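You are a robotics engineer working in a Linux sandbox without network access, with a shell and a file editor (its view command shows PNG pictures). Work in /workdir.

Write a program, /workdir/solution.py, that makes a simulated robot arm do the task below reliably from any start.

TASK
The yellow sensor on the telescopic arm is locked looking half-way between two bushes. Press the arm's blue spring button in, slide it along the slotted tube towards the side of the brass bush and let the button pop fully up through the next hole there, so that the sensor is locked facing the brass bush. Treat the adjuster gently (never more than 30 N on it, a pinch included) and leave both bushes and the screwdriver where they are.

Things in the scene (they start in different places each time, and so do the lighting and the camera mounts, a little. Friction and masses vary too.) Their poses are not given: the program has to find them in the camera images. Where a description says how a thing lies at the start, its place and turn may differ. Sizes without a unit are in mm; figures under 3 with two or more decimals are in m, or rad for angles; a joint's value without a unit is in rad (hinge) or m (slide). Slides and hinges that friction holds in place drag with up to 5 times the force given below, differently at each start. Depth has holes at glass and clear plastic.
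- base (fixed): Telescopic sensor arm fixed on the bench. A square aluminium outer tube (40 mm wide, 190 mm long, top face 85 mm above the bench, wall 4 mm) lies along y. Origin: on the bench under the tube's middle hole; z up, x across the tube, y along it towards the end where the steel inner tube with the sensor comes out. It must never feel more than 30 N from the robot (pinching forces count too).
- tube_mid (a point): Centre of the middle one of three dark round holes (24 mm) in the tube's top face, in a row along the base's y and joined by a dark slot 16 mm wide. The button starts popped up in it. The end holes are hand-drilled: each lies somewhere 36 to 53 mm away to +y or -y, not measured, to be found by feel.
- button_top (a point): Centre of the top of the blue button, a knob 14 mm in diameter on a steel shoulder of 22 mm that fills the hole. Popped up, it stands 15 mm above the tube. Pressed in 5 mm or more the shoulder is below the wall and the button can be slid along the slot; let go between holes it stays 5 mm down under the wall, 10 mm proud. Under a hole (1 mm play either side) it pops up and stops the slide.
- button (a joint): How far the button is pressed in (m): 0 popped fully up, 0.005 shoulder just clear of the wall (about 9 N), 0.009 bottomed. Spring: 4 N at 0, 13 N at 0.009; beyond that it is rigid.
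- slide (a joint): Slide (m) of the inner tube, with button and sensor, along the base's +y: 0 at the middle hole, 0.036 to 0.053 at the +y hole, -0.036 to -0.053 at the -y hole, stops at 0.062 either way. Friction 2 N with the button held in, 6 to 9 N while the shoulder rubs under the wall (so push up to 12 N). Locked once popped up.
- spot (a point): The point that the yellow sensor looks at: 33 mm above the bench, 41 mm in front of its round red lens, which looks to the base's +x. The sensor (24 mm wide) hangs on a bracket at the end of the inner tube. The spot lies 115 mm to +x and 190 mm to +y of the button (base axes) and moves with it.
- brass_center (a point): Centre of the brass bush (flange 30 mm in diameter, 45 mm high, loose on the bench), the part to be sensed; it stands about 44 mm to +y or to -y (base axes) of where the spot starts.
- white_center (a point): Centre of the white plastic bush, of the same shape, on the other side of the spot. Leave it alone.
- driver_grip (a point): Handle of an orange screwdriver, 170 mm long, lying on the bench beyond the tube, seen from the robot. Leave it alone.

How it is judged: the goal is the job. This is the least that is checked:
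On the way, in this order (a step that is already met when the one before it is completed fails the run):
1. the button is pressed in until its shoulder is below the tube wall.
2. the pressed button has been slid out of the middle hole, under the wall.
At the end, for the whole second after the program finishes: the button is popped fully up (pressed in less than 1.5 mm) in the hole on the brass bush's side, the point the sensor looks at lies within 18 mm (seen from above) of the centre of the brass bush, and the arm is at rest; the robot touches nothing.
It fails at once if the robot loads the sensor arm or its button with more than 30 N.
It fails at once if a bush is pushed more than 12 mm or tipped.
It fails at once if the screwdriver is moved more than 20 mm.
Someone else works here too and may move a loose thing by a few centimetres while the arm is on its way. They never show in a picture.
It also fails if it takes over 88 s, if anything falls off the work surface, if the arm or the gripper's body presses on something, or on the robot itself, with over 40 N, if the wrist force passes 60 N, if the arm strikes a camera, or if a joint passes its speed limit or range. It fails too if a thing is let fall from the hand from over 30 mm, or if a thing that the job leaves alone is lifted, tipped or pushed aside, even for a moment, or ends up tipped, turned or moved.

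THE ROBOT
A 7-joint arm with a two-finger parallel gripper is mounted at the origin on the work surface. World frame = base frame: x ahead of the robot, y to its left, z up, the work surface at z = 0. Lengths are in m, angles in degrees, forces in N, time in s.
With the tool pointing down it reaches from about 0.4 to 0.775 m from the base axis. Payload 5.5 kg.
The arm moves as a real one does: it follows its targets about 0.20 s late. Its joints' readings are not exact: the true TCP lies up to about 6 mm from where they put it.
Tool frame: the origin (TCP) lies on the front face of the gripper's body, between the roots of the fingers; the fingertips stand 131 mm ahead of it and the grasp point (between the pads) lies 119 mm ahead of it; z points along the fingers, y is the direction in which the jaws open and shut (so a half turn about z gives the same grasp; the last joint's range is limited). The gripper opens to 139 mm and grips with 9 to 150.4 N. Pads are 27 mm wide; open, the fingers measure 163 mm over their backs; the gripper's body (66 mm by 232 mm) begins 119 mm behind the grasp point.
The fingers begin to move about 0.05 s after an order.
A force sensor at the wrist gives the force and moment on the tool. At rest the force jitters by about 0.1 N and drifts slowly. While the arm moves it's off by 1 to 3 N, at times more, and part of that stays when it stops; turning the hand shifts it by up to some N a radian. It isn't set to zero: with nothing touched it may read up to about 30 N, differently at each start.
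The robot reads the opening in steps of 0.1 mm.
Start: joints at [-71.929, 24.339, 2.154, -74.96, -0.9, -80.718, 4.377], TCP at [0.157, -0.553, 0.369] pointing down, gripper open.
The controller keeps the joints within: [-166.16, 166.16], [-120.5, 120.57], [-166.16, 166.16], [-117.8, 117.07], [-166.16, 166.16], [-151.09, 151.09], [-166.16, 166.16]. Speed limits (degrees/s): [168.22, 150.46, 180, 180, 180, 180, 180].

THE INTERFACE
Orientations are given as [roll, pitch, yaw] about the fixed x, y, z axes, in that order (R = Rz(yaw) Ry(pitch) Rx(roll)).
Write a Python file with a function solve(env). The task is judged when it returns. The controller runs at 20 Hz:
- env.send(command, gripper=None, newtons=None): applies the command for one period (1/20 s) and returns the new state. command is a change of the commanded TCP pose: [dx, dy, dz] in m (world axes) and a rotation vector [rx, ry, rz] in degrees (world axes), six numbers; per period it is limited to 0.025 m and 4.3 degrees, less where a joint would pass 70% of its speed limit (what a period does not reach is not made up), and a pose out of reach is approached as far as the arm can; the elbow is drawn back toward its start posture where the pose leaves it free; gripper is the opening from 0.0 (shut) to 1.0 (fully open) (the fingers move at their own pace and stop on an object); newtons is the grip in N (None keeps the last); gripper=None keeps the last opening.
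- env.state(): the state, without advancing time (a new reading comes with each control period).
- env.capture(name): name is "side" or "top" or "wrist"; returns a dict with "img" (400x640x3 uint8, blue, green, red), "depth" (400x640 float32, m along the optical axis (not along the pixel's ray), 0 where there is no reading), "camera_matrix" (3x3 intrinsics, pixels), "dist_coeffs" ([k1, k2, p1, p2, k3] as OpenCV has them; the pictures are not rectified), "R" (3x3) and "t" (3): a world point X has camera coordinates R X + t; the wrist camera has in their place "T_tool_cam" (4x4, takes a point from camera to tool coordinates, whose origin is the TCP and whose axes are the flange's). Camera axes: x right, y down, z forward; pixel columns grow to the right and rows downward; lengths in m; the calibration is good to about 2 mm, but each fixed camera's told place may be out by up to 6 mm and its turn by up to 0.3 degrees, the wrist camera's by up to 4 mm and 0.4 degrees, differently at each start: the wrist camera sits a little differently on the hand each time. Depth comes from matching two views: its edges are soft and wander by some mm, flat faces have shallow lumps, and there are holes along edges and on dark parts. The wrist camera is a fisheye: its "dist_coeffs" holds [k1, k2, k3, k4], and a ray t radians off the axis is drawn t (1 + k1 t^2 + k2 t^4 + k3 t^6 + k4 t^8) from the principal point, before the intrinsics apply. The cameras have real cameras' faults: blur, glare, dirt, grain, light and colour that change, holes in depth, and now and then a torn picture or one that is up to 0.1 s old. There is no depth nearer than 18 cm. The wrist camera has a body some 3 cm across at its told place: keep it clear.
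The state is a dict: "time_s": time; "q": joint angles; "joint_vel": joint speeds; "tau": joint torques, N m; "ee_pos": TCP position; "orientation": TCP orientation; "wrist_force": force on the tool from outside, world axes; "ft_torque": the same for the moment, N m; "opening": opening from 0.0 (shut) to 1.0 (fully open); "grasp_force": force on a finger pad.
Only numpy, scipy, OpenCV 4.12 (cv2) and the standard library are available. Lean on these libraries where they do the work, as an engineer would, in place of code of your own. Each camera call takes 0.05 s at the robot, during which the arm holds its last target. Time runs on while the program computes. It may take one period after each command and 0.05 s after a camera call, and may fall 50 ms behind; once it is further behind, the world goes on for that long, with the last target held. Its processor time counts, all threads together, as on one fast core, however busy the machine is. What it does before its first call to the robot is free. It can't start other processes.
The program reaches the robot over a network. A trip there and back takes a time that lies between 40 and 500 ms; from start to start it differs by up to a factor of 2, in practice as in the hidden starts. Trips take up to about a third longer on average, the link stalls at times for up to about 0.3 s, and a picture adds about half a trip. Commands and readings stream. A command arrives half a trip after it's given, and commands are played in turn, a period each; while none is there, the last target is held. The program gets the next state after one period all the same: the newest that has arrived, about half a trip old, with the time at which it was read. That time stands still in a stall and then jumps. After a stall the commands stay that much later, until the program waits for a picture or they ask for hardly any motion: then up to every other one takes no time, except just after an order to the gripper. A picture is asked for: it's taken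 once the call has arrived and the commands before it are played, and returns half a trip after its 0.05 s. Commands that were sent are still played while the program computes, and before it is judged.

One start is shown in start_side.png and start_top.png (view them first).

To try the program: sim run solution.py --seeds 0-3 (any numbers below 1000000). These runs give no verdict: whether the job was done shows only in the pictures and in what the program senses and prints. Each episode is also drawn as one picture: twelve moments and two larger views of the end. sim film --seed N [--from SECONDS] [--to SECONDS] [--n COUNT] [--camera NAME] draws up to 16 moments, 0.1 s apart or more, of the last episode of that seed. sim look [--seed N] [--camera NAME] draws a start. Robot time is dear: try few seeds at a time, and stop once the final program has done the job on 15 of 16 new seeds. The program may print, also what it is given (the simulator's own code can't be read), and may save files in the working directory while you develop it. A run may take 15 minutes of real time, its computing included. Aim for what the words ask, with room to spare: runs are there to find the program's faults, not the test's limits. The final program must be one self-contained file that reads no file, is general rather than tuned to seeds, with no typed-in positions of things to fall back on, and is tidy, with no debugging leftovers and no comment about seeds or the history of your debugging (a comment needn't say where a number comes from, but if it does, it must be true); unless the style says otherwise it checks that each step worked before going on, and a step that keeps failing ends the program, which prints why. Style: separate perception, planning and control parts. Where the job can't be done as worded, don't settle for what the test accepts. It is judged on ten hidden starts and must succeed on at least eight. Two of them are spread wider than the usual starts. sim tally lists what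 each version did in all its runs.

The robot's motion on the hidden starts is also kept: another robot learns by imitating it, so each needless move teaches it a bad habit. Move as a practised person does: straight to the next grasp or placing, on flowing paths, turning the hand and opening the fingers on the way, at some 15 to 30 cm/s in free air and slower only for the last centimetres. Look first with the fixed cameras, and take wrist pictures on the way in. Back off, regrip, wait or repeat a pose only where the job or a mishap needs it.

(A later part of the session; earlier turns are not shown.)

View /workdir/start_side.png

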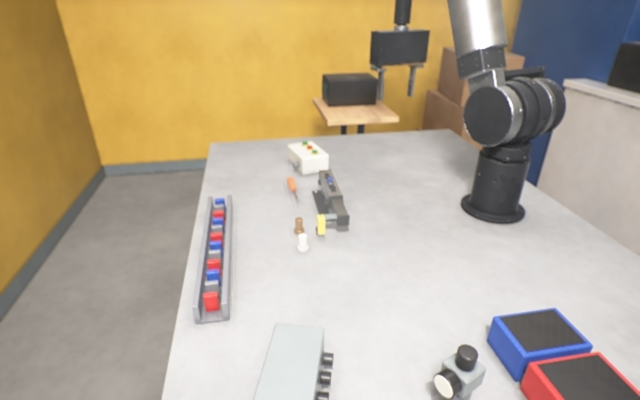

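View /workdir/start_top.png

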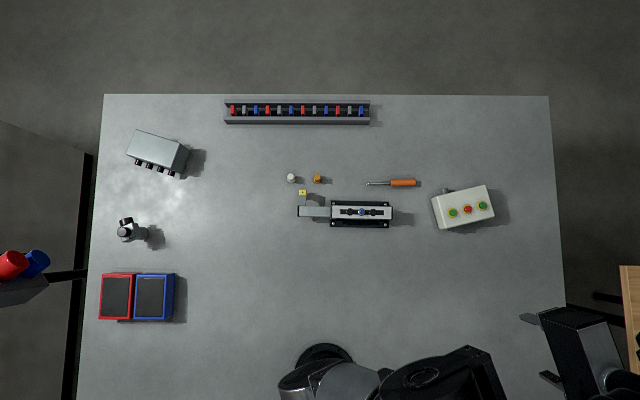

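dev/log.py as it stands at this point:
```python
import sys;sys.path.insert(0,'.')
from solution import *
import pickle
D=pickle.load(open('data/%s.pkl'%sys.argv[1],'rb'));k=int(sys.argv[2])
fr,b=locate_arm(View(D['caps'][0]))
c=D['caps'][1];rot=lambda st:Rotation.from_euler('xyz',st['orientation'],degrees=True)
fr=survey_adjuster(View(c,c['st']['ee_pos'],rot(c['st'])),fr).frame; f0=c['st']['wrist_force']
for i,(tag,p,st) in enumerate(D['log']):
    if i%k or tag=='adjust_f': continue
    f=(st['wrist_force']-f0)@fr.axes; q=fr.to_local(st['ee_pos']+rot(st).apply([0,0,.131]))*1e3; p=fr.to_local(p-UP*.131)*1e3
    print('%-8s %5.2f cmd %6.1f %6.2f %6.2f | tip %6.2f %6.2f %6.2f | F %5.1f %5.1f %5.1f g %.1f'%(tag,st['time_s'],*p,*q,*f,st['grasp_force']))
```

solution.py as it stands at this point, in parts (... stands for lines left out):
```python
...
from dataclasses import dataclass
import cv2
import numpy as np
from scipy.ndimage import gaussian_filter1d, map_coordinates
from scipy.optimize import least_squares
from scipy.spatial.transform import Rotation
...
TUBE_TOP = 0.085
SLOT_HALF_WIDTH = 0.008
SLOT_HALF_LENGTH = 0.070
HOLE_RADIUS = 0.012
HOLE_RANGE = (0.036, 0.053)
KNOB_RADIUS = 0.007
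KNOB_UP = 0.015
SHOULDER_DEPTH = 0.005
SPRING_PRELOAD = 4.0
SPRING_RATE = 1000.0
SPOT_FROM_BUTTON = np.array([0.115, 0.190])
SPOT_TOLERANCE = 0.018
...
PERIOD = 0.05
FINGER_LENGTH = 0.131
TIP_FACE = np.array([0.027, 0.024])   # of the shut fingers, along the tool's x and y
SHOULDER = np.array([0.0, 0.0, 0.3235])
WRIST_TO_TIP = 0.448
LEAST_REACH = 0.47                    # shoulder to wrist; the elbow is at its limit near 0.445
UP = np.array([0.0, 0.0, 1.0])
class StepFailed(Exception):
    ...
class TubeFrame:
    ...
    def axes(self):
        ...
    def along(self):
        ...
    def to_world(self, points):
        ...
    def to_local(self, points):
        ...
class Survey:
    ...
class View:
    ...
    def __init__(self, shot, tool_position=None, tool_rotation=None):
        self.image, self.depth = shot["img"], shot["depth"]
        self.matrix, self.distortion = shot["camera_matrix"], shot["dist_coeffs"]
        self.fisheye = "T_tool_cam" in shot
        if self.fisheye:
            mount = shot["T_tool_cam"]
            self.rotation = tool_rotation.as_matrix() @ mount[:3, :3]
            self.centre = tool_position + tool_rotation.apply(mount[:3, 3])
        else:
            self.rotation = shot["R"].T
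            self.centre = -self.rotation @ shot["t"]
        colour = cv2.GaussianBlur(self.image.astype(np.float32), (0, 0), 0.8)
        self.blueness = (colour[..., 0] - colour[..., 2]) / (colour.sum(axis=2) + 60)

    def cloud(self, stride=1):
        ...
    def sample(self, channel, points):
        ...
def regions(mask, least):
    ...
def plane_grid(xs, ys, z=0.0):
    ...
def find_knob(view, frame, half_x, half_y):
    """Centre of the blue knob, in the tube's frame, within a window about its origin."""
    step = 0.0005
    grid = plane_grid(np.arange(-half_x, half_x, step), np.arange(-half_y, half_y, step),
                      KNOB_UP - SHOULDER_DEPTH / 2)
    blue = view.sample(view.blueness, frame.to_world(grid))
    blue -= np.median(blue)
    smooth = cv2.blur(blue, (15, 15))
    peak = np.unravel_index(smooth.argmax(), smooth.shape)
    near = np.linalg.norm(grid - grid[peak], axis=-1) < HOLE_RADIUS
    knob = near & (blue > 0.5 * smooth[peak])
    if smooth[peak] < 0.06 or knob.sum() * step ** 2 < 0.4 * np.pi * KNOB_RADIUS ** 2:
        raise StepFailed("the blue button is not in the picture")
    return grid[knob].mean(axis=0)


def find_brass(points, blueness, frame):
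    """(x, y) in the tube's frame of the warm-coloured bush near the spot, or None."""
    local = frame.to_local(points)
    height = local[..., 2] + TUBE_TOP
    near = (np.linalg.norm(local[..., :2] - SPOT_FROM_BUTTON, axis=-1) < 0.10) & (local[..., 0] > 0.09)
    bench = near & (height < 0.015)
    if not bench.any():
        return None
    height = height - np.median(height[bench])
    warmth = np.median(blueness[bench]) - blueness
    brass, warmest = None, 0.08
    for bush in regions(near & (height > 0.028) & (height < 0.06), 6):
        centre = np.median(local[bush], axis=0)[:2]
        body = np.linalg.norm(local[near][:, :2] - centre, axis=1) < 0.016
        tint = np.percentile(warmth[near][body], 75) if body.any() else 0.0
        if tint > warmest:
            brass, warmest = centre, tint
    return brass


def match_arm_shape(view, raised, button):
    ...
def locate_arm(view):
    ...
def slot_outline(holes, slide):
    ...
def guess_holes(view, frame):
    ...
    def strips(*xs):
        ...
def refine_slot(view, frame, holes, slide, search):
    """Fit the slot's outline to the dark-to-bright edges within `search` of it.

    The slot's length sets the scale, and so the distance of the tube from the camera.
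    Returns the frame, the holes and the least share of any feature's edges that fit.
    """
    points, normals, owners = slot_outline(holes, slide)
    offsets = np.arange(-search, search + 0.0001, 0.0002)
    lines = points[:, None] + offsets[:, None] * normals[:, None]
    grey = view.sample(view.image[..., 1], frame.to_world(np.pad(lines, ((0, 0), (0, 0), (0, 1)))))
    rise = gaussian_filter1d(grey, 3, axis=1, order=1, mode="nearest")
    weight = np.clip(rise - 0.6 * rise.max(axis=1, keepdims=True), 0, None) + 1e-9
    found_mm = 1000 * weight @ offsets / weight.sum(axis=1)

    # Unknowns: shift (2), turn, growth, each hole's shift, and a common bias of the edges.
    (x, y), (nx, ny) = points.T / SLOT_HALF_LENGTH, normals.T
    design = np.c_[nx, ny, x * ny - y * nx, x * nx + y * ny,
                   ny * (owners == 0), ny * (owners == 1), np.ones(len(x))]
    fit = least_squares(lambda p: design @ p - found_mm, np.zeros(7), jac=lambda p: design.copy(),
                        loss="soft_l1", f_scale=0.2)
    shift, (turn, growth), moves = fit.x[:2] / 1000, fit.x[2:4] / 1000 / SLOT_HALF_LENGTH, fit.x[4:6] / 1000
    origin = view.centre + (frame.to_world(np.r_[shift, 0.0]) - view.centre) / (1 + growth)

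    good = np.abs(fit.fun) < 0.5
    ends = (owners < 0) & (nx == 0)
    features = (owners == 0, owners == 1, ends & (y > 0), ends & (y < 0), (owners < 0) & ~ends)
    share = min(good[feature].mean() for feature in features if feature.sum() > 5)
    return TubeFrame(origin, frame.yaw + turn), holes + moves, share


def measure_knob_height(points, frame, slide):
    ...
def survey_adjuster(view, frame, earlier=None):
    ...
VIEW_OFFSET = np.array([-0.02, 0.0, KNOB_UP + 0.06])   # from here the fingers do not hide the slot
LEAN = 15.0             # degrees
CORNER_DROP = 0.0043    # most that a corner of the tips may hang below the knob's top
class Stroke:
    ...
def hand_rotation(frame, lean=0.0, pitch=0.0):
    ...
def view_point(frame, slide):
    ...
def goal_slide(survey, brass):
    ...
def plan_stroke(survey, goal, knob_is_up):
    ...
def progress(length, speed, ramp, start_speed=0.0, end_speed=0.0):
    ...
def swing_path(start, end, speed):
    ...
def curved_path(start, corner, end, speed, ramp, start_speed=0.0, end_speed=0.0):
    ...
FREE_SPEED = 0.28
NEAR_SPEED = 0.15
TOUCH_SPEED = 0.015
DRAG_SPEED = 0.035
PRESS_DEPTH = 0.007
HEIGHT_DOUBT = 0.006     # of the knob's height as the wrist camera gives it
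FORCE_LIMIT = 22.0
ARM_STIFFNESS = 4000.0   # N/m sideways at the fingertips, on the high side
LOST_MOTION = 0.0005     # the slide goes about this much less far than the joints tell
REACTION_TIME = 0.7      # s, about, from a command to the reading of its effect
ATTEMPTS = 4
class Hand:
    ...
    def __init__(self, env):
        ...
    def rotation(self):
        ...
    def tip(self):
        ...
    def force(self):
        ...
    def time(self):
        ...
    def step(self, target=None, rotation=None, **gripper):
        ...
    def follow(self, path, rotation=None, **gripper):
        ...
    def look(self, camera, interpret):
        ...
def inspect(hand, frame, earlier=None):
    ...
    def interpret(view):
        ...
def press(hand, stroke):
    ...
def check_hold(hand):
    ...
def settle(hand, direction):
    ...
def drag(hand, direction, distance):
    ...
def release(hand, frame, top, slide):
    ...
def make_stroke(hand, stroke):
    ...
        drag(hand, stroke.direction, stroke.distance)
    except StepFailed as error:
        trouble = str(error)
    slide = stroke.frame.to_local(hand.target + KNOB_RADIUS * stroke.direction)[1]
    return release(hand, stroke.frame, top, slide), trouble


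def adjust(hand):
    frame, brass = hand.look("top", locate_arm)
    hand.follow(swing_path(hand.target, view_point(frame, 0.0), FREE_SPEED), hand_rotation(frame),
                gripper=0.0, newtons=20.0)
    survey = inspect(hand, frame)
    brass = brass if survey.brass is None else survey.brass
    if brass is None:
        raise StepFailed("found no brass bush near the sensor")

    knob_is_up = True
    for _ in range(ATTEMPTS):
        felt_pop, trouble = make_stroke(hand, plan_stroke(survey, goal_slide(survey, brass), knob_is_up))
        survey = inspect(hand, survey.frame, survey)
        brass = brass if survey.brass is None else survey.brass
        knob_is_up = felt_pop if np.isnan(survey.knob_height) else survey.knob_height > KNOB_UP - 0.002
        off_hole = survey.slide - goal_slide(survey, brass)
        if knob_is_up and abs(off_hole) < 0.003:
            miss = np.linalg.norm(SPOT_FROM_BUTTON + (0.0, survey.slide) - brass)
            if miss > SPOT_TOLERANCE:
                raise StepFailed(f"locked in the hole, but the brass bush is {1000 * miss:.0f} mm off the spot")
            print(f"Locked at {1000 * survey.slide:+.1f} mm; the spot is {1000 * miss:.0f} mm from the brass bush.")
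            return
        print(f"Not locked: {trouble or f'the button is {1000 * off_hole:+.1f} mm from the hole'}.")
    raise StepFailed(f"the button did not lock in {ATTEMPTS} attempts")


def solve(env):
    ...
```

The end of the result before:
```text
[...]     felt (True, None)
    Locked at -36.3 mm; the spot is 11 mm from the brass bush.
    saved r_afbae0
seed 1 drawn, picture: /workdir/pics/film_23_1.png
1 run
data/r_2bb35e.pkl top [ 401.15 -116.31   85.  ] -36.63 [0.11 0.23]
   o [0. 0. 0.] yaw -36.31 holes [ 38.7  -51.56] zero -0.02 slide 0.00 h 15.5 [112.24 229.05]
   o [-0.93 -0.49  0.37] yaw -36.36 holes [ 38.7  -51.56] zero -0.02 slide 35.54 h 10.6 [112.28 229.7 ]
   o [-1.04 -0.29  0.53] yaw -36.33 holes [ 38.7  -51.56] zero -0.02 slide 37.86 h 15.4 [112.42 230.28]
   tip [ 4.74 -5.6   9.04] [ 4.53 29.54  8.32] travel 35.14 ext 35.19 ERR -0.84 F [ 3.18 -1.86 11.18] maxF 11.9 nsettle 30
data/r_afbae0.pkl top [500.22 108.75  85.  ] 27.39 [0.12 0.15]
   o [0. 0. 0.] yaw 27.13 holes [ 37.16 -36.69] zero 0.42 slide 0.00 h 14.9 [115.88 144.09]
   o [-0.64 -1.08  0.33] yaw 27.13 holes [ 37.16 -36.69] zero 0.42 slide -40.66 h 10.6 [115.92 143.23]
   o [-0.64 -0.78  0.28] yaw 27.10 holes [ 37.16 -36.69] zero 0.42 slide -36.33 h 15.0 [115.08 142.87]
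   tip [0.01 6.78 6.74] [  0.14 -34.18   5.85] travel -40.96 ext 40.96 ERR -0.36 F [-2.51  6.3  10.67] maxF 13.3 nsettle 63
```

```bash
cd /workdir; python3 dev/log.py r_afbae0 3 | grep -E "drag|settle|release" | cut -c1-10,10-15,42-100; cat > dev/k.py <<'E'
import sys;sys.path.insert(0,'.')
from solution import *
import pickle
rot=lambda st:Rotation.from_euler('xyz',st['orientation'],degrees=True)
rows=[]
for n in ('r_2bb35e','r_afbae0'):
    D=pickle.load(open('data/%s.pkl'%n,'rb')); fr,b=locate_arm(View(D['caps'][0])); s=None; row=[]
    for c in D['caps'][1:]:
        v=View(c,c['st']['ee_pos'],rot(c['st'])); s=survey_adjuster(v,fr,s); fr=s.frame
        g=fr.to_world(plane_grid(np.arange(.018,-.018,-.0001),s.slide+s.knob_zero+np.arange(.018,-.018,-.0001),.0125))
        im=np.dstack([v.sample(v.image[...,k],g) for k in range(3)]).astype(np.uint8).copy(); cv2.circle(im,(180,180),70,(0,0,255)); row.append(im)
        ys=s.slide+np.arange(.19,.22,.0001); p=v.sample(v.image[...,1],fr.to_world(plane_grid(np.arange(-.01,.01,.001),ys,-.005))).mean(0); d=gaussian_filter1d(p,5,order=1); print(n,'%.2f cap %.2f'%(s.slide*1e3,ys[d.argmin()]*1e3))
    rows.append(np.hstack(row))
cv2.imwrite('m.png',np.vstack(rows))
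E
python3 dev/k.py
```

View /workdir/m.png

```text
drag      7.90  tip   0.02   6.77   6.47 | F  -1.6   1.5  10.1 g 5.1
drag      8.04  tip   0.03   6.78   6.20 | F  -1.9   1.4  10.6 g 5.2
drag      8.20  tip   0.04   6.78   6.15 | F  -1.7   1.7  10.6 g 5.2
drag      8.32  tip   0.03   6.75   6.13 | F  -1.7   1.8  10.8 g 5.2
drag      8.51  tip   0.10   6.42   5.94 | F  -2.6   6.3  11.1 g 5.4
drag      8.65  tip   0.13   4.13   5.81 | F  -3.2   6.6  10.7 g 5.4
drag      8.80  tip   0.16   0.13   5.77 | F  -3.4   6.8  10.7 g 5.5
drag      8.95  tip   0.16  -4.89   5.77 | F  -3.4   6.8  10.5 g 5.5
drag      9.09  tip   0.16  -9.81   5.77 | F  -3.3   6.5  10.5 g 5.5
drag      9.25  tip   0.17 -15.47   5.77 | F  -2.8   6.7  10.9 g 5.5
settle    9.36  tip   0.19 -19.34   5.78 | F  -3.5   6.6  10.8 g 5.5
settle    9.54  tip   0.19 -25.86   5.77 | F  -3.0   6.8  10.8 g 5.5
settle    9.71  tip   0.19 -30.83   5.79 | F  -2.6   6.4  11.1 g 5.5
settle    9.85  tip   0.16 -32.88   5.78 | F  -3.0   6.7  11.1 g 5.5
settle    9.99  tip   0.14 -34.03   5.85 | F  -2.7   6.4  10.6 g 5.5
settle   10.11  tip   0.15 -34.17   5.86 | F  -2.7   6.6  11.0 g 5.5
release_f 10.28| tip   0.14 -34.17   5.85 | F  -2.4   6.4  10.6 g 5.5
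release_f 10.41| tip   0.14 -34.17   5.85 | F  -2.4   6.6  10.8 g 5.5
release_f 10.60| tip   0.14 -34.18   5.85 | F  -2.4   6.2  10.8 g 5.5
release_f 10.75| tip   0.29 -34.02   6.16 | F  -4.3   4.3  10.4 g 5.3
release_f 10.88| tip   0.24 -33.98   6.96 | F  -3.4   3.4   9.6 g 4.9
release_f 11.04| tip   0.17 -33.95   8.22 | F  -2.7   3.1   8.2 g 4.3
release_f 11.19| tip   0.18 -34.03   9.98 | F   0.1   0.2  -0.3 g 0.0
release_f 11.32| tip   0.01 -34.17  12.39 | F   0.2  -0.0  -0.3 g 0.0
release_f 11.47| tip  -0.00 -33.44  15.13 | F   0.3   0.2  -0.8 g 0.0
release_f 11.66| tip  -1.43 -32.73  23.75 | F  -0.1   0.5  -1.4 g 0.0
drag     17.84  tip  -0.61 -48.80   5.69 | F  -1.0   0.2  10.2 g 4.7
drag     17.98  tip  -0.59 -48.79   5.39 | F  -1.1   0.1  10.3 g 4.8
drag     18.13  tip  -0.60 -48.79   5.15 | F  -1.1   0.2  10.7 g 4.9
drag     18.29  tip  -0.59 -48.79   5.05 | F  -1.1  -0.2  10.8 g 5.0
drag     18.44  tip  -0.61 -48.74   4.87 | F  -0.8  -0.7  11.3 g 5.1
settle   18.57  tip  -0.69 -48.66   4.46 | F   0.1  -2.0  11.7 g 5.3
settle   18.75  tip  -0.72 -48.32   3.83 | F   1.0  -6.8  12.1 g 5.8
settle   18.88  tip  -0.74 -47.68   3.93 | F   1.1  -6.6  11.9 g 5.7
settle   18.99  tip  -0.74 -47.43   3.98 | F   1.4  -6.6  11.8 g 5.7
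settle   19.20  tip  -0.73 -47.13   3.93 | F   1.0  -6.7  11.9 g 5.7
drag     19.34  tip  -0.73 -47.02   3.93 | F   1.0  -6.7  11.7 g 5.7
drag     19.48  tip  -0.71 -46.91   3.92 | F   1.0  -6.7  11.8 g 5.7
settle   19.65  tip  -0.72 -46.87   3.92 | F   1.0  -6.9  11.8 g 5.7
settle   19.77  tip  -0.72 -46.80   3.90 | F   0.9  -6.9  11.7 g 5.7
settle   19.93  tip  -0.75 -46.18   3.86 | F   1.4  -6.9  11.4 g 5.8
settle   20.07  tip  -0.75 -45.25   3.97 | F   1.1  -6.7  11.6 g 5.7
settle   20.24  tip  -0.76 -45.02   3.95 | F   1.3  -6.8  11.5 g 5.7
drag     20.39  tip  -0.76 -44.97   3.92 | F   1.5  -6.8  11.9 g 5.7
settle   20.54  tip  -0.75 -44.91   3.90 | F   1.4  -6.7  11.7 g 5.7
settle   20.68  tip  -0.75 -44.87   3.89 | F   1.3  -6.8  11.7 g 5.7
settle   20.85  tip  -0.75 -44.78   3.85 | F   1.3  -6.9  11.7 g 5.8
settle   20.96  tip  -0.76 -44.59   3.91 | F   1.4  -6.7  11.5 g 5.7
settle   21.14  tip  -0.76 -44.47   3.93 | F   1.3  -6.9  11.6 g 5.7
release_f 21.23| tip  -0.76 -44.46   3.92 | F   1.4  -6.7  11.6 g 5.7
release_f 21.43| tip  -0.75 -44.42   3.91 | F   1.2  -6.7  11.8 g 5.7
release_f 21.59| tip  -0.75 -44.38   3.91 | F   1.4  -6.8  11.7 g 5.7
release_f 21.73| tip  -0.62 -44.56   4.02 | F  -0.5  -4.3  11.7 g 5.6
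release_f 21.89| tip  -0.70 -44.73   5.12 | F   0.3  -1.2  10.4 g 5.0
release_f 22.01| tip  -0.74 -44.71   5.91 | F   0.9  -1.4   9.2 g 4.6
release_f 22.18| tip  -0.74 -44.68   7.98 | F   0.8  -1.3   7.6 g 3.6
release_f 22.33| tip  -0.74 -44.65   9.86 | F   0.9  -1.4   6.0 g 2.7
release_f 22.50| tip  -0.85 -44.85  11.80 | F   0.5   0.2   3.5 g 1.6
release_f 22.60| tip  -1.67 -45.19  14.78 | F   0.7  -0.5  -1.0 g 0.0
r_2bb35e 0.00 cap 198.40
r_2bb35e 35.54 cap 232.84
r_2bb35e 37.86 cap 235.76
r_afbae0 0.00 cap 197.00
r_afbae0 -40.66 cap 156.94
r_afbae0 -36.33 cap 160.57
```

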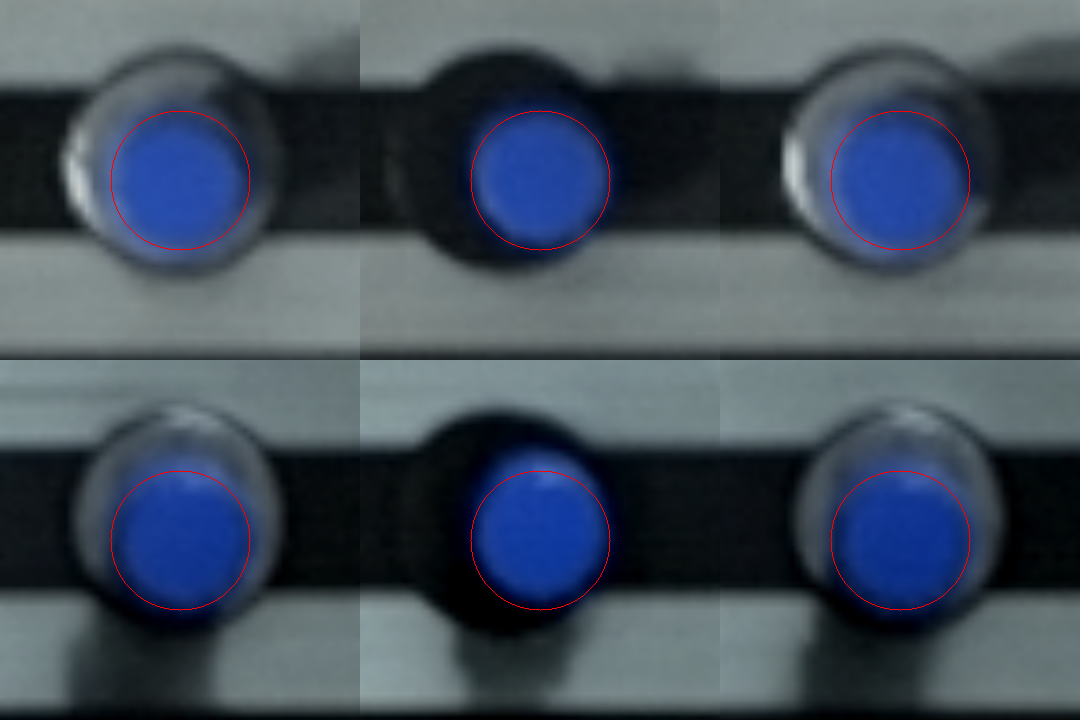

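```bash
cd /workdir; cat > dev/k2.py <<'E'
import sys;sys.path.insert(0,'.')
import solution as S
from solution import *
import pickle,glob,os
rot=lambda st:Rotation.from_euler('xyz',st['orientation'],degrees=True)
_r=S.refine_slot;sh=[]
def r(*a):
    o=_r(*a);sh.append(o[2]);return o
S.refine_slot=r
_m=S.match_arm_shape;ft=[]
def m(*a):
    o=_m(*a);ft.append(o[1]);return o
S.match_arm_shape=m
for f in sorted(glob.glob('data/r_*'),key=os.path.getmtime):
    D=pickle.load(open(f,'rb')); ft.clear(); v=View(D['caps'][0]); fr,b=locate_arm(v); s=None; o=[]
    tb=v.sample(v.blueness,fr.to_world([[0,0,.014]]))[0]-np.median(v.blueness)
    P,bl=v.cloud(); L=fr.to_local(P); w=[np.percentile(np.median(bl[150:250,250:400])-bl[np.linalg.norm(L[...,:2]-(b[0],y),axis=-1)<.016],75) for y in(b[1],.38-b[1])]
    for c in D['caps'][1:4]:
        v=View(c,c['st']['ee_pos'],rot(c['st'])); s=survey_adjuster(v,fr,s); fr=s.frame
        k=cv2.GaussianBlur(v.image.astype(np.float32),(0,0),.8); v.blueness=(k[...,0]-k[...,2])/255
        o.append('%6.2f %6.2f sh%.2f d%.1f|'%((s.slide+s.knob_zero)*1e3,find_knob(v,fr,.016,.075)[1]*1e3,sh[-1],0))
    print(f[5:13],'fit',np.round(sorted(ft)[::-1][:2],2),'blue %.2f'%tb,np.round(w,2),*o)
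E
python3 dev/k2.py
```

```text
r_1a3c3f fit [1.   0.33] blue 0.32 [0.26 0.01]  -0.20   0.31 sh1.00 d0.0|  51.56  52.04 sh1.00 d0.0|
r_c9312a fit [0.98] blue 0.31 [0.23 0.02]  -0.67  -0.42 sh0.98 d0.0|  51.40  51.78 sh0.94 d0.0|  51.40  51.71 sh0.93 d0.0|
r_9e8a0f fit [0.97] blue 0.30 [0.24 0.03]  -0.36   0.63 sh1.00 d0.0|   0.59   1.35 sh0.99 d0.0|  36.84  37.73 sh0.99 d0.0|
r_dd70e8 fit [1.] blue 0.30 [0.27 0.02]  -0.50   0.54 sh0.98 d0.0|   0.49   1.53 sh0.95 d0.0|  36.84  37.78 sh0.95 d0.0|
r_46a832 fit [1.   0.11] blue 0.35 [0.27 0.01]  -1.11  -0.69 sh0.98 d0.0|  -0.96  -0.53 sh0.99 d0.0|  49.06  49.50 sh0.97 d0.0|
r_c263cf fit [0.98] blue 0.28 [0.18 0.05]  -0.52   0.31 sh1.00 d0.0|   0.20   1.21 sh1.00 d0.0| -35.64 -34.68 sh1.00 d0.0|
r_3657e3 fit [0.99] blue 0.26 [0.25 0.03]   0.40   0.06 sh1.00 d0.0|  -0.45  -0.76 sh1.00 d0.0| -36.86 -37.19 sh1.00 d0.0|
r_b1e12d fit [0.98] blue 0.28 [0.18 0.05]  -0.54   0.31 sh1.00 d0.0|  -0.83   0.21 sh1.00 d0.0|  -1.66  -0.75 sh1.00 d0.0|
r_ac3bc6 fit [0.98 0.37] blue 0.20 [0.16 0.01]   0.07   0.67 sh1.00 d0.0|  38.98  39.60 sh1.00 d0.0|
r_53d15a fit [1.   0.33] blue 0.30 [0.23 0.02]  -0.19   0.39 sh0.97 d0.0|  52.47  53.33 sh0.98 d0.0|
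r_03a0f3 fit [1.] blue 0.32 [0.27 0.02]  -0.58   0.19 sh1.00 d0.0| -37.90 -37.24 sh1.00 d0.0|
r_a10ea4 fit [1.] blue 0.31 [0.27 0.01]  -0.16   0.14 sh1.00 d0.0|  52.08  52.38 sh1.00 d0.0|
r_75fda7 fit [0.92] blue 0.34 [0.21 0.  ]  -0.47   0.39 sh1.00 d0.0|  37.04  37.95 sh1.00 d0.0|
r_209dbe fit [1.] blue 0.33 [0.23 0.01]  -0.55   0.33 sh1.00 d0.0| -37.17 -36.30 sh1.00 d0.0|
r_2bb35e fit [0.98 0.37] blue 0.20 [0.16 0.01]  -0.02   0.60 sh1.00 d0.0|  35.52  35.64 sh0.98 d0.0|  37.84  38.52 sh1.00 d0.0|
r_afbae0 fit [0.99] blue 0.26 [0.25 0.03]   0.42   0.10 sh1.00 d0.0| -40.24 -40.20 sh1.00 d0.0| -35.91 -36.22 sh1.00 d0.0|
```

```bash
cd /workdir; python3 - <<'E'
s=open('solution.py').read()
def rep(a,b):
    global s
    assert s.count(a)==1,a
    s=s.replace(a,b)
rep('''        self.blueness = (colour[..., 0] - colour[..., 2]) / (colour.sum(axis=2) + 60)
''','''        self.blue_excess = colour[..., 0] - colour[..., 2]
        self.blueness = self.blue_excess / (colour.sum(axis=2) + 60)
''')
a=s.index("    blue = view.sample(view.blueness, frame.to_world(grid))"); b=s.index("        raise StepFailed(\"the blue button is not in")
s=s[:a]+'''    blueness, excess = (view.sample(channel, frame.to_world(grid))
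                        for channel in (view.blueness, view.blue_excess))
    blueness = cv2.blur(blueness - np.median(blueness), (15, 15))
    excess -= np.median(excess)
    peak = np.unravel_index(blueness.argmax(), blueness.shape)
    distance = np.linalg.norm(grid - grid[peak], axis=-1)
    knob = (distance < HOLE_RADIUS) & (excess > 0.5 * np.median(excess[distance < KNOB_RADIUS / 2]))
    if blueness[peak] < 0.06 or knob.sum() * step ** 2 < 0.4 * np.pi * KNOB_RADIUS ** 2:
'''+s[b:]
rep("brass, warmest = None, 0.08","brass, warmest = None, 0.1")
rep('''    shift, (turn, growth), moves = fit.x[:2] / 1000, fit.x[2:4] / 1000 / SLOT_HALF_LENGTH, fit.x[4:6] / 1000
''','''    shift, at_ends, moves = fit.x[:6].reshape(3, 2) / 1000
    turn, growth = at_ends / SLOT_HALF_LENGTH
''')
a=s.index("def adjust")
s=s[:a]+'''def lock_button(hand, survey, brass):
    """Make strokes until the button is up in the hole on the brass side; return slide and bush."""
    knob_is_up = True
    for _ in range(ATTEMPTS):
        stroke = plan_stroke(survey, goal_slide(survey, brass), knob_is_up)
        felt_pop, trouble = make_stroke(hand, stroke)
        survey = inspect(hand, survey.frame, survey)
        brass = brass if survey.brass is None else survey.brass
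        knob_is_up = felt_pop if np.isnan(survey.knob_height) else survey.knob_height > KNOB_UP - 0.002
        off_hole = survey.slide - goal_slide(survey, brass)
        if knob_is_up and abs(off_hole) < 0.003:
            return survey.slide, brass
        print("Not locked:", trouble or f"the button is {1000 * off_hole:+.1f} mm from the hole")
    raise StepFailed(f"the button did not lock in {ATTEMPTS} attempts")


def aim_sensor(hand):
    frame, brass = hand.look("top", locate_arm)
    hand.follow(swing_path(hand.target, view_point(frame, 0.0), FREE_SPEED), hand_rotation(frame),
                gripper=0.0, newtons=20.0)
    survey = inspect(hand, frame)
    brass = brass if survey.brass is None else survey.brass
    if brass is None:
        raise StepFailed("found no brass bush near the sensor")

    slide, brass = lock_button(hand, survey, brass)
    miss = np.linalg.norm(SPOT_FROM_BUTTON + (0.0, slide) - brass)
    print(f"Locked at {1000 * slide:+.1f} mm; the spot is {1000 * miss:.0f} mm from the brass bush.")
    if miss > SPOT_TOLERANCE:
        raise StepFailed("the hole does not bring the spot near enough to the brass bush")


def solve(env):
    try:
        aim_sensor(Hand(env))
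    except StepFailed as error:
        print(f"Stopped: {error}.")
'''
open('solution.py','w').write(s)
E
python3 dev/t2.py 16 | grep -E "ERR|not" | sed 's/.*travel/travel/'; sed -n '/- control/,/def lock_button/p' solution.py
```

```text
travel 52.43 ext 52.44 ERR -0.12 F [-3.44 -3.04 11.04] maxF 12.5 nsettle 15
travel 53.09 ext 53.10 ERR -0.19 F [-3.   -2.32 11.07] maxF 12.7 nsettle 29
travel 36.78 ext 36.84 ERR -0.10 F [-0.29 -5.09 11.31] maxF 13.0 nsettle 27
travel 36.74 ext 36.75 ERR 0.28 F [ 2.37 -1.65 11.41] maxF 12.2 nsettle 42
travel 50.92 ext 50.92 ERR 0.22 F [-2.27 -5.28 11.56] maxF 13.5 nsettle 30
travel -36.38 ext 36.46 ERR -1.25 F [ 0.82  4.35 12.07] maxF 13.2 nsettle 36
travel -36.64 ext 37.01 ERR 0.51 F [-0.12  6.69 12.22] maxF 14.1 nsettle 23
travel -35.65 ext 35.69 ERR 0.24 F [ 0.97  4.67 12.01] maxF 13.5 nsettle 34
travel 39.36 ext 39.36 ERR 0.16 F [ 0.9  -2.12 10.81] maxF 11.4 nsettle 15
travel 53.35 ext 53.35 ERR 0.22 F [ 0.05 -2.26 12.53] maxF 13.0 nsettle 14
travel -37.89 ext 37.90 ERR 0.54 F [-0.88  2.79 10.32] maxF 11.9 nsettle 23
travel 52.84 ext 52.88 ERR -0.10 F [-1.23 -4.72 12.08] maxF 13.6 nsettle 15
travel 37.94 ext 38.01 ERR 0.08 F [-2.72 -2.87 12.05] maxF 13.3 nsettle 17
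travel -37.07 ext 37.08 ERR 0.32 F [-1.43  5.85 10.7 ] maxF 13.0 nsettle 22
travel 35.14 ext 35.19 ERR -0.75 F [ 3.18 -1.86 11.18] maxF 11.9 nsettle 30
travel -40.96 ext 40.96 ERR -0.36 F [-2.51  6.3  10.67] maxF 13.3 nsettle 63
# --------------------------------------------------------------------- control

FREE_SPEED = 0.28
NEAR_SPEED = 0.15
TOUCH_SPEED = 0.015
DRAG_SPEED = 0.035
PRESS_DEPTH = 0.007
HEIGHT_DOUBT = 0.006     # of the knob's height as the wrist camera gives it
FORCE_LIMIT = 22.0
ARM_STIFFNESS = 4000.0   # N/m sideways at the fingertips, on the high side
LOST_MOTION = 0.0005     # the slide goes about this much less far than the joints tell
REACTION_TIME = 0.7      # s, about, from a command to the reading of its effect
ATTEMPTS = 4


class Hand:
    """Commands and readings, in terms of the point between the fingertips."""

    def __init__(self, env):
        self.env = env
        self.state = env.state()
        self.target, self.target_rotation = self.tip, self.rotation
        self.force_zero = np.array(self.state["wrist_force"])

    @property
    def rotation(self):
        return Rotation.from_euler("xyz", self.state["orientation"], degrees=True)

    @property
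    def tip(self):
        return self.state["ee_pos"] + self.rotation.apply(FINGER_LENGTH * UP)

    @property
    def force(self):
        return self.state["wrist_force"] - self.force_zero

    @property
    def time(self):
        return self.state["time_s"]

    def step(self, target=None, rotation=None, **gripper):
        target = self.target if target is None else target
        rotation = self.target_rotation if rotation is None else rotation
        finger = FINGER_LENGTH * UP
        shift = target - rotation.apply(finger) - self.target + self.target_rotation.apply(finger)
        turn = (rotation * self.target_rotation.inv()).as_rotvec(degrees=True)
        self.state = self.env.send(np.r_[shift, turn], **gripper)
        self.target, self.target_rotation = target, rotation

    def follow(self, path, rotation=None, **gripper):
        """Play a path, turning the hand and giving any gripper order on the way.

        Returns the tip's height and the upward force as read in each period.
        """
        first = self.target_rotation
        turn = np.zeros(3) if rotation is None else (rotation * first.inv()).as_rotvec()
        readings = []
        for point, share in zip(*path):
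            self.step(point, Rotation.from_rotvec(share * turn) * first, **gripper)
            readings.append((self.tip[2], self.force[2]))
            gripper = {}
        return readings

    def look(self, camera, interpret):
        """Interpret a picture, taking another if it is of no use."""
        for _ in range(5):
            shot = self.env.capture(camera)
            self.state = self.env.state()
            try:
                return interpret(View(shot, self.state["ee_pos"], self.rotation))
            except StepFailed as error:
                reason = error
        raise reason


def inspect(hand, frame, earlier=None):
    """Survey the adjuster with the wrist camera, once the arm has caught up with its target."""
    def interpret(view):
        if np.linalg.norm(hand.tip - hand.target) > 0.004:
            raise StepFailed("the arm has not arrived above the button")
        return survey_adjuster(view, frame, earlier)

    for _ in range(8):
        hand.step()
    return hand.look("wrist", interpret)


def press(hand, stroke):
    """Press the button in; return the tip's height at which it would be fully up.

    The spring's force tells the depth.  Readings come late, so the target never
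    leads the tip by more than the travel that the button is sure to have.
    """
    lead = PRESS_DEPTH - stroke.start_depth
    above = stroke.touch + HEIGHT_DOUBT * UP
    corner = np.r_[above[:2], (above[2] + hand.target[2]) / 2]
    hand.follow(curved_path(hand.target, corner, above, NEAR_SPEED, 0.45, end_speed=TOUCH_SPEED),
                stroke.rotation)

    lowest = stroke.touch[2] - HEIGHT_DOUBT
    free_forces, tops = [], []
    hand.force_zero = np.array(hand.state["wrist_force"])
    deadline = hand.time + 8.0
    while hand.time < deadline:
        z, load = hand.tip[2], hand.force[2]
        if np.linalg.norm(hand.force) > FORCE_LIMIT:
            raise StepFailed("the button does not give way")
        if load < 0.65 * SPRING_PRELOAD or z > above[2] + HEIGHT_DOUBT:
            if z < lowest:
                raise StepFailed("felt no button under the fingertips")
            tops = []
            free_forces.append(hand.state["wrist_force"])
            hand.force_zero = np.median(free_forces[-9:], axis=0)
            floor = max(min(z, above[2]) - lead, lowest - 0.001)
        else:
            tops.append(z + (load - SPRING_PRELOAD) / SPRING_RATE)
            top = np.median(tops[-3:])
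            nudge = 0.001 * max(len(tops) * PERIOD - 1.5, 0.0)   # for an arm that sticks short
            floor = max(top - PRESS_DEPTH, z - lead) - nudge
            if top - z > SHOULDER_DEPTH + 0.0007 and hand.target[2] < top - PRESS_DEPTH + 0.0003:
                return top
        hand.step(hand.target - UP * np.clip(hand.target[2] - floor, 0.0, TOUCH_SPEED * PERIOD))
    raise StepFailed("the button did not go in")


def check_hold(hand):
    if np.linalg.norm(hand.force) > FORCE_LIMIT:
        raise StepFailed("the slide takes too much force")
    if hand.force[2] < SPRING_PRELOAD:
        raise StepFailed("the fingertips slipped off the button")


def settle(hand, direction):
    """Hold until the tip hardly moves; return where along `direction` it will have crept to."""
    times, places = [], []
    for _ in range(60):
        hand.step()
        check_hold(hand)
        if not times or hand.time > times[-1]:
            times.append(hand.time)
            places.append(hand.tip @ direction)
        if len(times) >= 6 and times[-1] - times[0] > REACTION_TIME:
            speed = np.polyfit(times[-4:], places[-4:], 1)[0]
            if abs(speed) < 0.002:
                return places[-1] + 0.5 * speed * REACTION_TIME
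    raise StepFailed("the arm does not come to rest")


def drag(hand, direction, distance):
    """Drag the pressed button `distance` in `direction`, making up for the arm's give."""
    goal = hand.tip @ direction + distance + LOST_MOTION
    start = hand.target
    length = goal - start @ direction
    give = 0.0
    for share in progress(abs(length), DRAG_SPEED, 0.35):
        give += 0.15 * (max(-hand.force @ direction, 0.0) / ARM_STIFFNESS - give)
        hand.step(start + direction * share * (length + give))
        check_hold(hand)
    for _ in range(5):
        short = goal - settle(hand, direction)
        if short < 0.0003:
            return
        start = hand.target
        for share in progress(short, TOUCH_SPEED, 0.05):
            hand.step(start + direction * share * short)
    raise StepFailed("the slide does not follow the fingertips")


def release(hand, frame, top, slide):
    """Let the button rise and back off to see it; return whether it came up with the tips."""
    give = np.clip((hand.target - hand.tip) @ frame.along, -0.004, 0.004)
    start = hand.target - give * frame.along   # takes the side load off the button
    clear = np.r_[start[:2], max(top, start[2]) + 0.002]
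    retreat = view_point(frame, slide)
    readings = hand.follow(curved_path(start, (start + clear) / 2, clear,
                                       TOUCH_SPEED, 0.1, end_speed=TOUCH_SPEED))
    readings += hand.follow(curved_path(clear, np.r_[clear[:2], (clear[2] + retreat[2]) / 2], retreat,
                                        NEAR_SPEED, 0.35, start_speed=TOUCH_SPEED), hand_rotation(frame))
    loads = [load for z, load in readings if 0.0005 < top - z < 0.003]
    return bool(loads) and np.median(loads) > 0.7 * SPRING_PRELOAD


def make_stroke(hand, stroke):
    """Press, drag and let go; return whether a pop was felt, and any trouble met."""
    top, trouble = stroke.touch[2] + stroke.start_depth + HEIGHT_DOUBT, None
    try:
        top = press(hand, stroke)
        drag(hand, stroke.direction, stroke.distance)
    except StepFailed as error:
        trouble = str(error)
    slide = stroke.frame.to_local(hand.target + KNOB_RADIUS * stroke.direction)[1]
    return release(hand, stroke.frame, top, slide), trouble


def lock_button(hand, survey, brass):
```

```bash
cd /workdir; python3 - <<'E'
s=open('solution.py').read()
def rep(a,b):
    global s
    assert s.count(a)==1,a
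    s=s.replace(a,b)
rep("    free_forces, tops = [], []\n","    free_forces, tops = {}, []\n")
rep('''            free_forces.append(hand.state["wrist_force"])
            hand.force_zero = np.median(free_forces[-9:], axis=0)''','''            free_forces[hand.time] = hand.state["wrist_force"]   # a stalled reading counts once
            hand.force_zero = np.median(list(free_forces.values())[-9:], axis=0)''')
rep("PRESS_DEPTH = 0.007\n","PRESS_DEPTH = 0.0067\n")
rep("SHOULDER_DEPTH + 0.0007","SHOULDER_DEPTH + 0.0006")
open('solution.py','w').write(s)
E
sim run solution.py --seeds 100-107
```

```text
seed 100: ran (13.18 s, 0.16 s of it while the program computed)
  peaks (forces smoothed over 0.04 s; joint_speed as a share of its limit): {'wrist_N': 12.75, 'joint_speed': 0.27}
  printed:
    Locked at +38.0 mm; the spot is 3 mm from the brass bush.
seed 101: ran (14.48 s, 0.12 s of it while the program computed)
  peaks (forces smoothed over 0.04 s; joint_speed as a share of its limit): {'wrist_N': 11.39, 'joint_speed': 0.19}
  printed:
    Locked at -40.2 mm; the spot is 7 mm from the brass bush.
seed 102: ran (13.59 s, 0.14 s of it while the program computed)
  peaks (forces smoothed over 0.04 s; joint_speed as a share of its limit): {'wrist_N': 13.11, 'joint_speed': 0.25}
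  printed:
    Locked at -52.8 mm; the spot is 4 mm from the brass bush.
seed 103: ran (16.2 s, 0.09 s of it while the program computed)
  peaks (forces smoothed over 0.04 s; joint_speed as a share of its limit): {'wrist_N': 13.22, 'joint_speed': 0.21}
  printed:
    Locked at +50.5 mm; the spot is 9 mm from the brass bush.
seed 104: ran (13.31 s, 0.18 s of it while the program computed)
  peaks (forces smoothed over 0.04 s; joint_speed as a share of its limit): {'wrist_N': 12.4, 'joint_speed': 0.18}
  printed:
    Locked at -36.5 mm; the spot is 12 mm from the brass bush.
seed 105: ran (13.77 s, 0.08 s of it while the program computed)
  peaks (forces smoothed over 0.04 s; joint_speed as a share of its limit): {'wrist_N': 12.45, 'joint_speed': 0.2}
  printed:
    Locked at +50.6 mm; the spot is 7 mm from the brass bush.
seed 106: ran (14.69 s, 0.19 s of it while the program computed)
  peaks (forces smoothed over 0.04 s; joint_speed as a share of its limit): {'wrist_N': 12.83, 'joint_speed': 0.17}
  printed:
    Locked at +50.0 mm; the spot is 10 mm from the brass bush.
seed 107: ran (13.82 s, 0.15 s of it while the program computed)
  peaks (forces smoothed over 0.04 s; joint_speed as a share of its limit): {'wrist_N': 13.61, 'joint_speed': 0.22}
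  printed:
    Locked at -38.7 mm; the spot is 7 mm from the brass bush.
seed 100 drawn, picture: /workdir/pics/film_31_100.png
seed 101 drawn, picture: /workdir/pics/film_31_101.png
seed 102 drawn, picture: /workdir/pics/film_31_102.png
seed 103 drawn, picture: /workdir/pics/film_31_103.png
seed 104 drawn, picture: /workdir/pics/film_31_104.png
seed 105 drawn, picture: /workdir/pics/film_31_105.png
seed 106 drawn, picture: /workdir/pics/film_31_106.png
seed 107 drawn, picture: /workdir/pics/film_31_107.png
8 run
```

```bash
cd /workdir; sim run solution.py --seeds 108-115 | grep -v drawn; python3 - <<'E'
import cv2,glob,numpy as np
im=[]
for s in range(100,116):
    i=cv2.imread(glob.glob(f'pics/film_*_{s}.png')[0])[675:975,:600].copy(); cv2.putText(i,str(s),(540,20),0,.6,(0,0,255),2); im.append(cv2.resize(i,(500,250)))
cv2.imwrite('m.png',np.vstack([np.hstack(im[k:k+4]) for k in range(0,16,4)]))
E
sim tally
```

View /workdir/m.png

```text
seed 108: ran (13.7 s, 0.08 s of it while the program computed)
  peaks (forces smoothed over 0.04 s; joint_speed as a share of its limit): {'wrist_N': 13.23, 'joint_speed': 0.25}
  printed:
    Locked at +51.8 mm; the spot is 14 mm from the brass bush.
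seed 109: ran (14.95 s, 0.09 s of it while the program computed)
  peaks (forces smoothed over 0.04 s; joint_speed as a share of its limit): {'wrist_N': 12.52, 'joint_speed': 0.25}
  printed:
    Locked at +52.4 mm; the spot is 12 mm from the brass bush.
seed 110: ran (14.97 s, 0.08 s of it while the program computed)
  peaks (forces smoothed over 0.04 s; joint_speed as a share of its limit): {'wrist_N': 13.2, 'joint_speed': 0.18}
  printed:
    Locked at +38.2 mm; the spot is 2 mm from the brass bush.
seed 111: ran (15.27 s, 0.08 s of it while the program computed)
  peaks (forces smoothed over 0.04 s; joint_speed as a share of its limit): {'wrist_N': 13.19, 'joint_speed': 0.29}
  printed:
    Locked at -51.7 mm; the spot is 3 mm from the brass bush.
seed 112: ran (14.01 s, 0.07 s of it while the program computed)
  peaks (forces smoothed over 0.04 s; joint_speed as a share of its limit): {'wrist_N': 13.67, 'joint_speed': 0.25}
  printed:
    Locked at -36.6 mm; the spot is 12 mm from the brass bush.
seed 113: ran (13.02 s, 0.12 s of it while the program computed)
  peaks (forces smoothed over 0.04 s; joint_speed as a share of its limit): {'wrist_N': 13.29, 'joint_speed': 0.28}
  printed:
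    Locked at -50.5 mm; the spot is 4 mm from the brass bush.
seed 114: ran (14.56 s, 0.17 s of it while the program computed)
  peaks (forces smoothed over 0.04 s; joint_speed as a share of its limit): {'wrist_N': 13.03, 'joint_speed': 0.29}
  printed:
    Locked at +49.8 mm; the spot is 10 mm from the brass bush.
seed 115: ran (12.92 s, 0.17 s of it while the program computed)
  peaks (forces smoothed over 0.04 s; joint_speed as a share of its limit): {'wrist_N': 11.5, 'joint_speed': 0.27}
  printed:
    Locked at -39.6 mm; the spot is 12 mm from the brass bush.
8 run
version 1, dev/grab.py: 6 runs, on seeds 1-6; peak wrist force 0 N, highest fall 0 mm, largest shift of a thing to be left alone 0 mm
version 2, dev/e1.py: 1 runs, on seeds 1; peak wrist force 14 N, highest fall 0 mm, largest shift of a thing to be left alone 0 mm
version 3, dev/run.py: 2 runs, on seeds 0,2; peak wrist force 12 N, highest fall 0 mm, largest shift of a thing to be left alone 0 mm
version 4, dev/run_mu.py: 4 runs, on seeds 3-6; peak wrist force 13 N, highest fall 0 mm, largest shift of a thing to be left alone 0 mm
version 5, dev/run_mu.py: 2 runs, on seeds 1,5; peak wrist force 16 N, highest fall 0 mm, largest shift of a thing to be left alone 0 mm
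version 6, dev/run.py: 6 runs, on seeds 10-15; peak wrist force 13 N, highest fall 0 mm, largest shift of a thing to be left alone 0 mm
version 7, dev/run_a.py: 1 runs, on seeds 11; peak wrist force 12 N, highest fall 0 mm, largest shift of a thing to be left alone 0 mm
version 8, dev/run_b.py: 1 runs, on seeds 1; peak wrist force 14 N, highest fall 0 mm, largest shift of a thing to be left alone 0 mm
version 9, solution.py as it stands: 16 runs, on seeds 100-115; peak wrist force 14 N, highest fall 0 mm, largest shift of a thing to be left alone 0 mm
```

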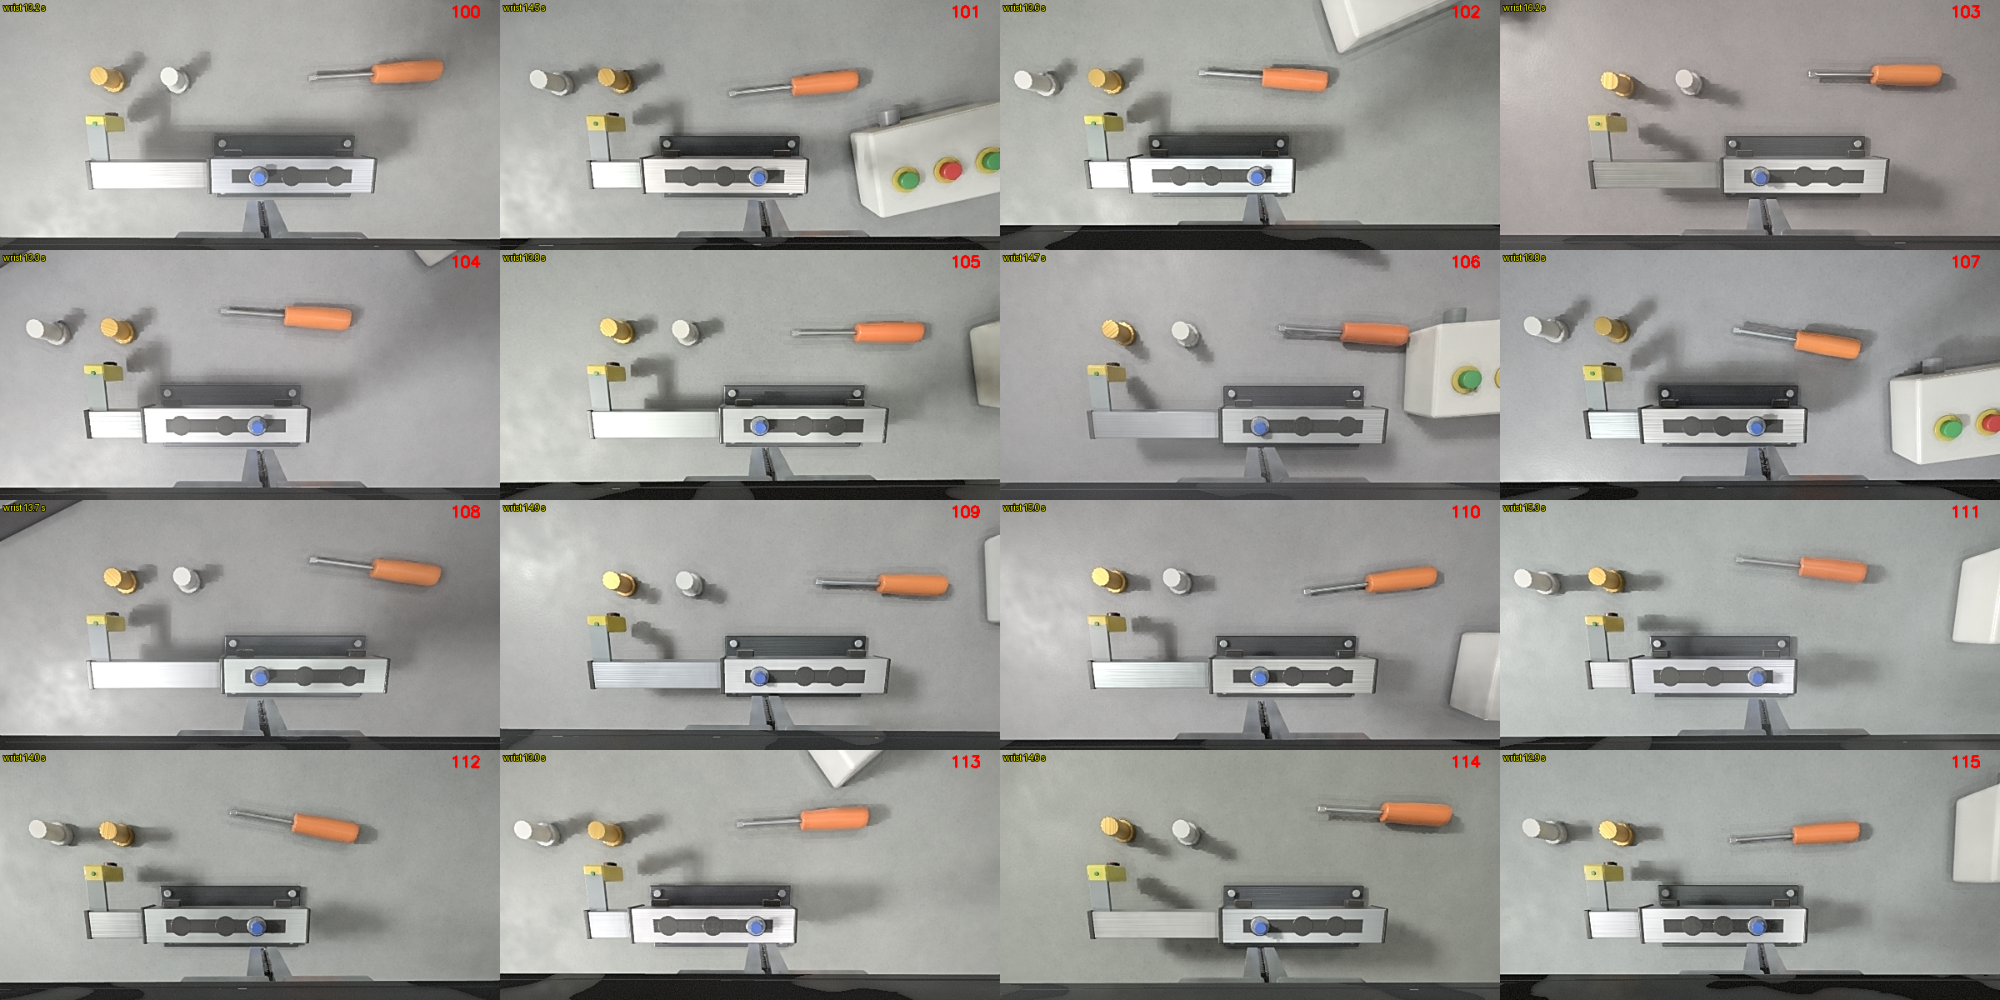

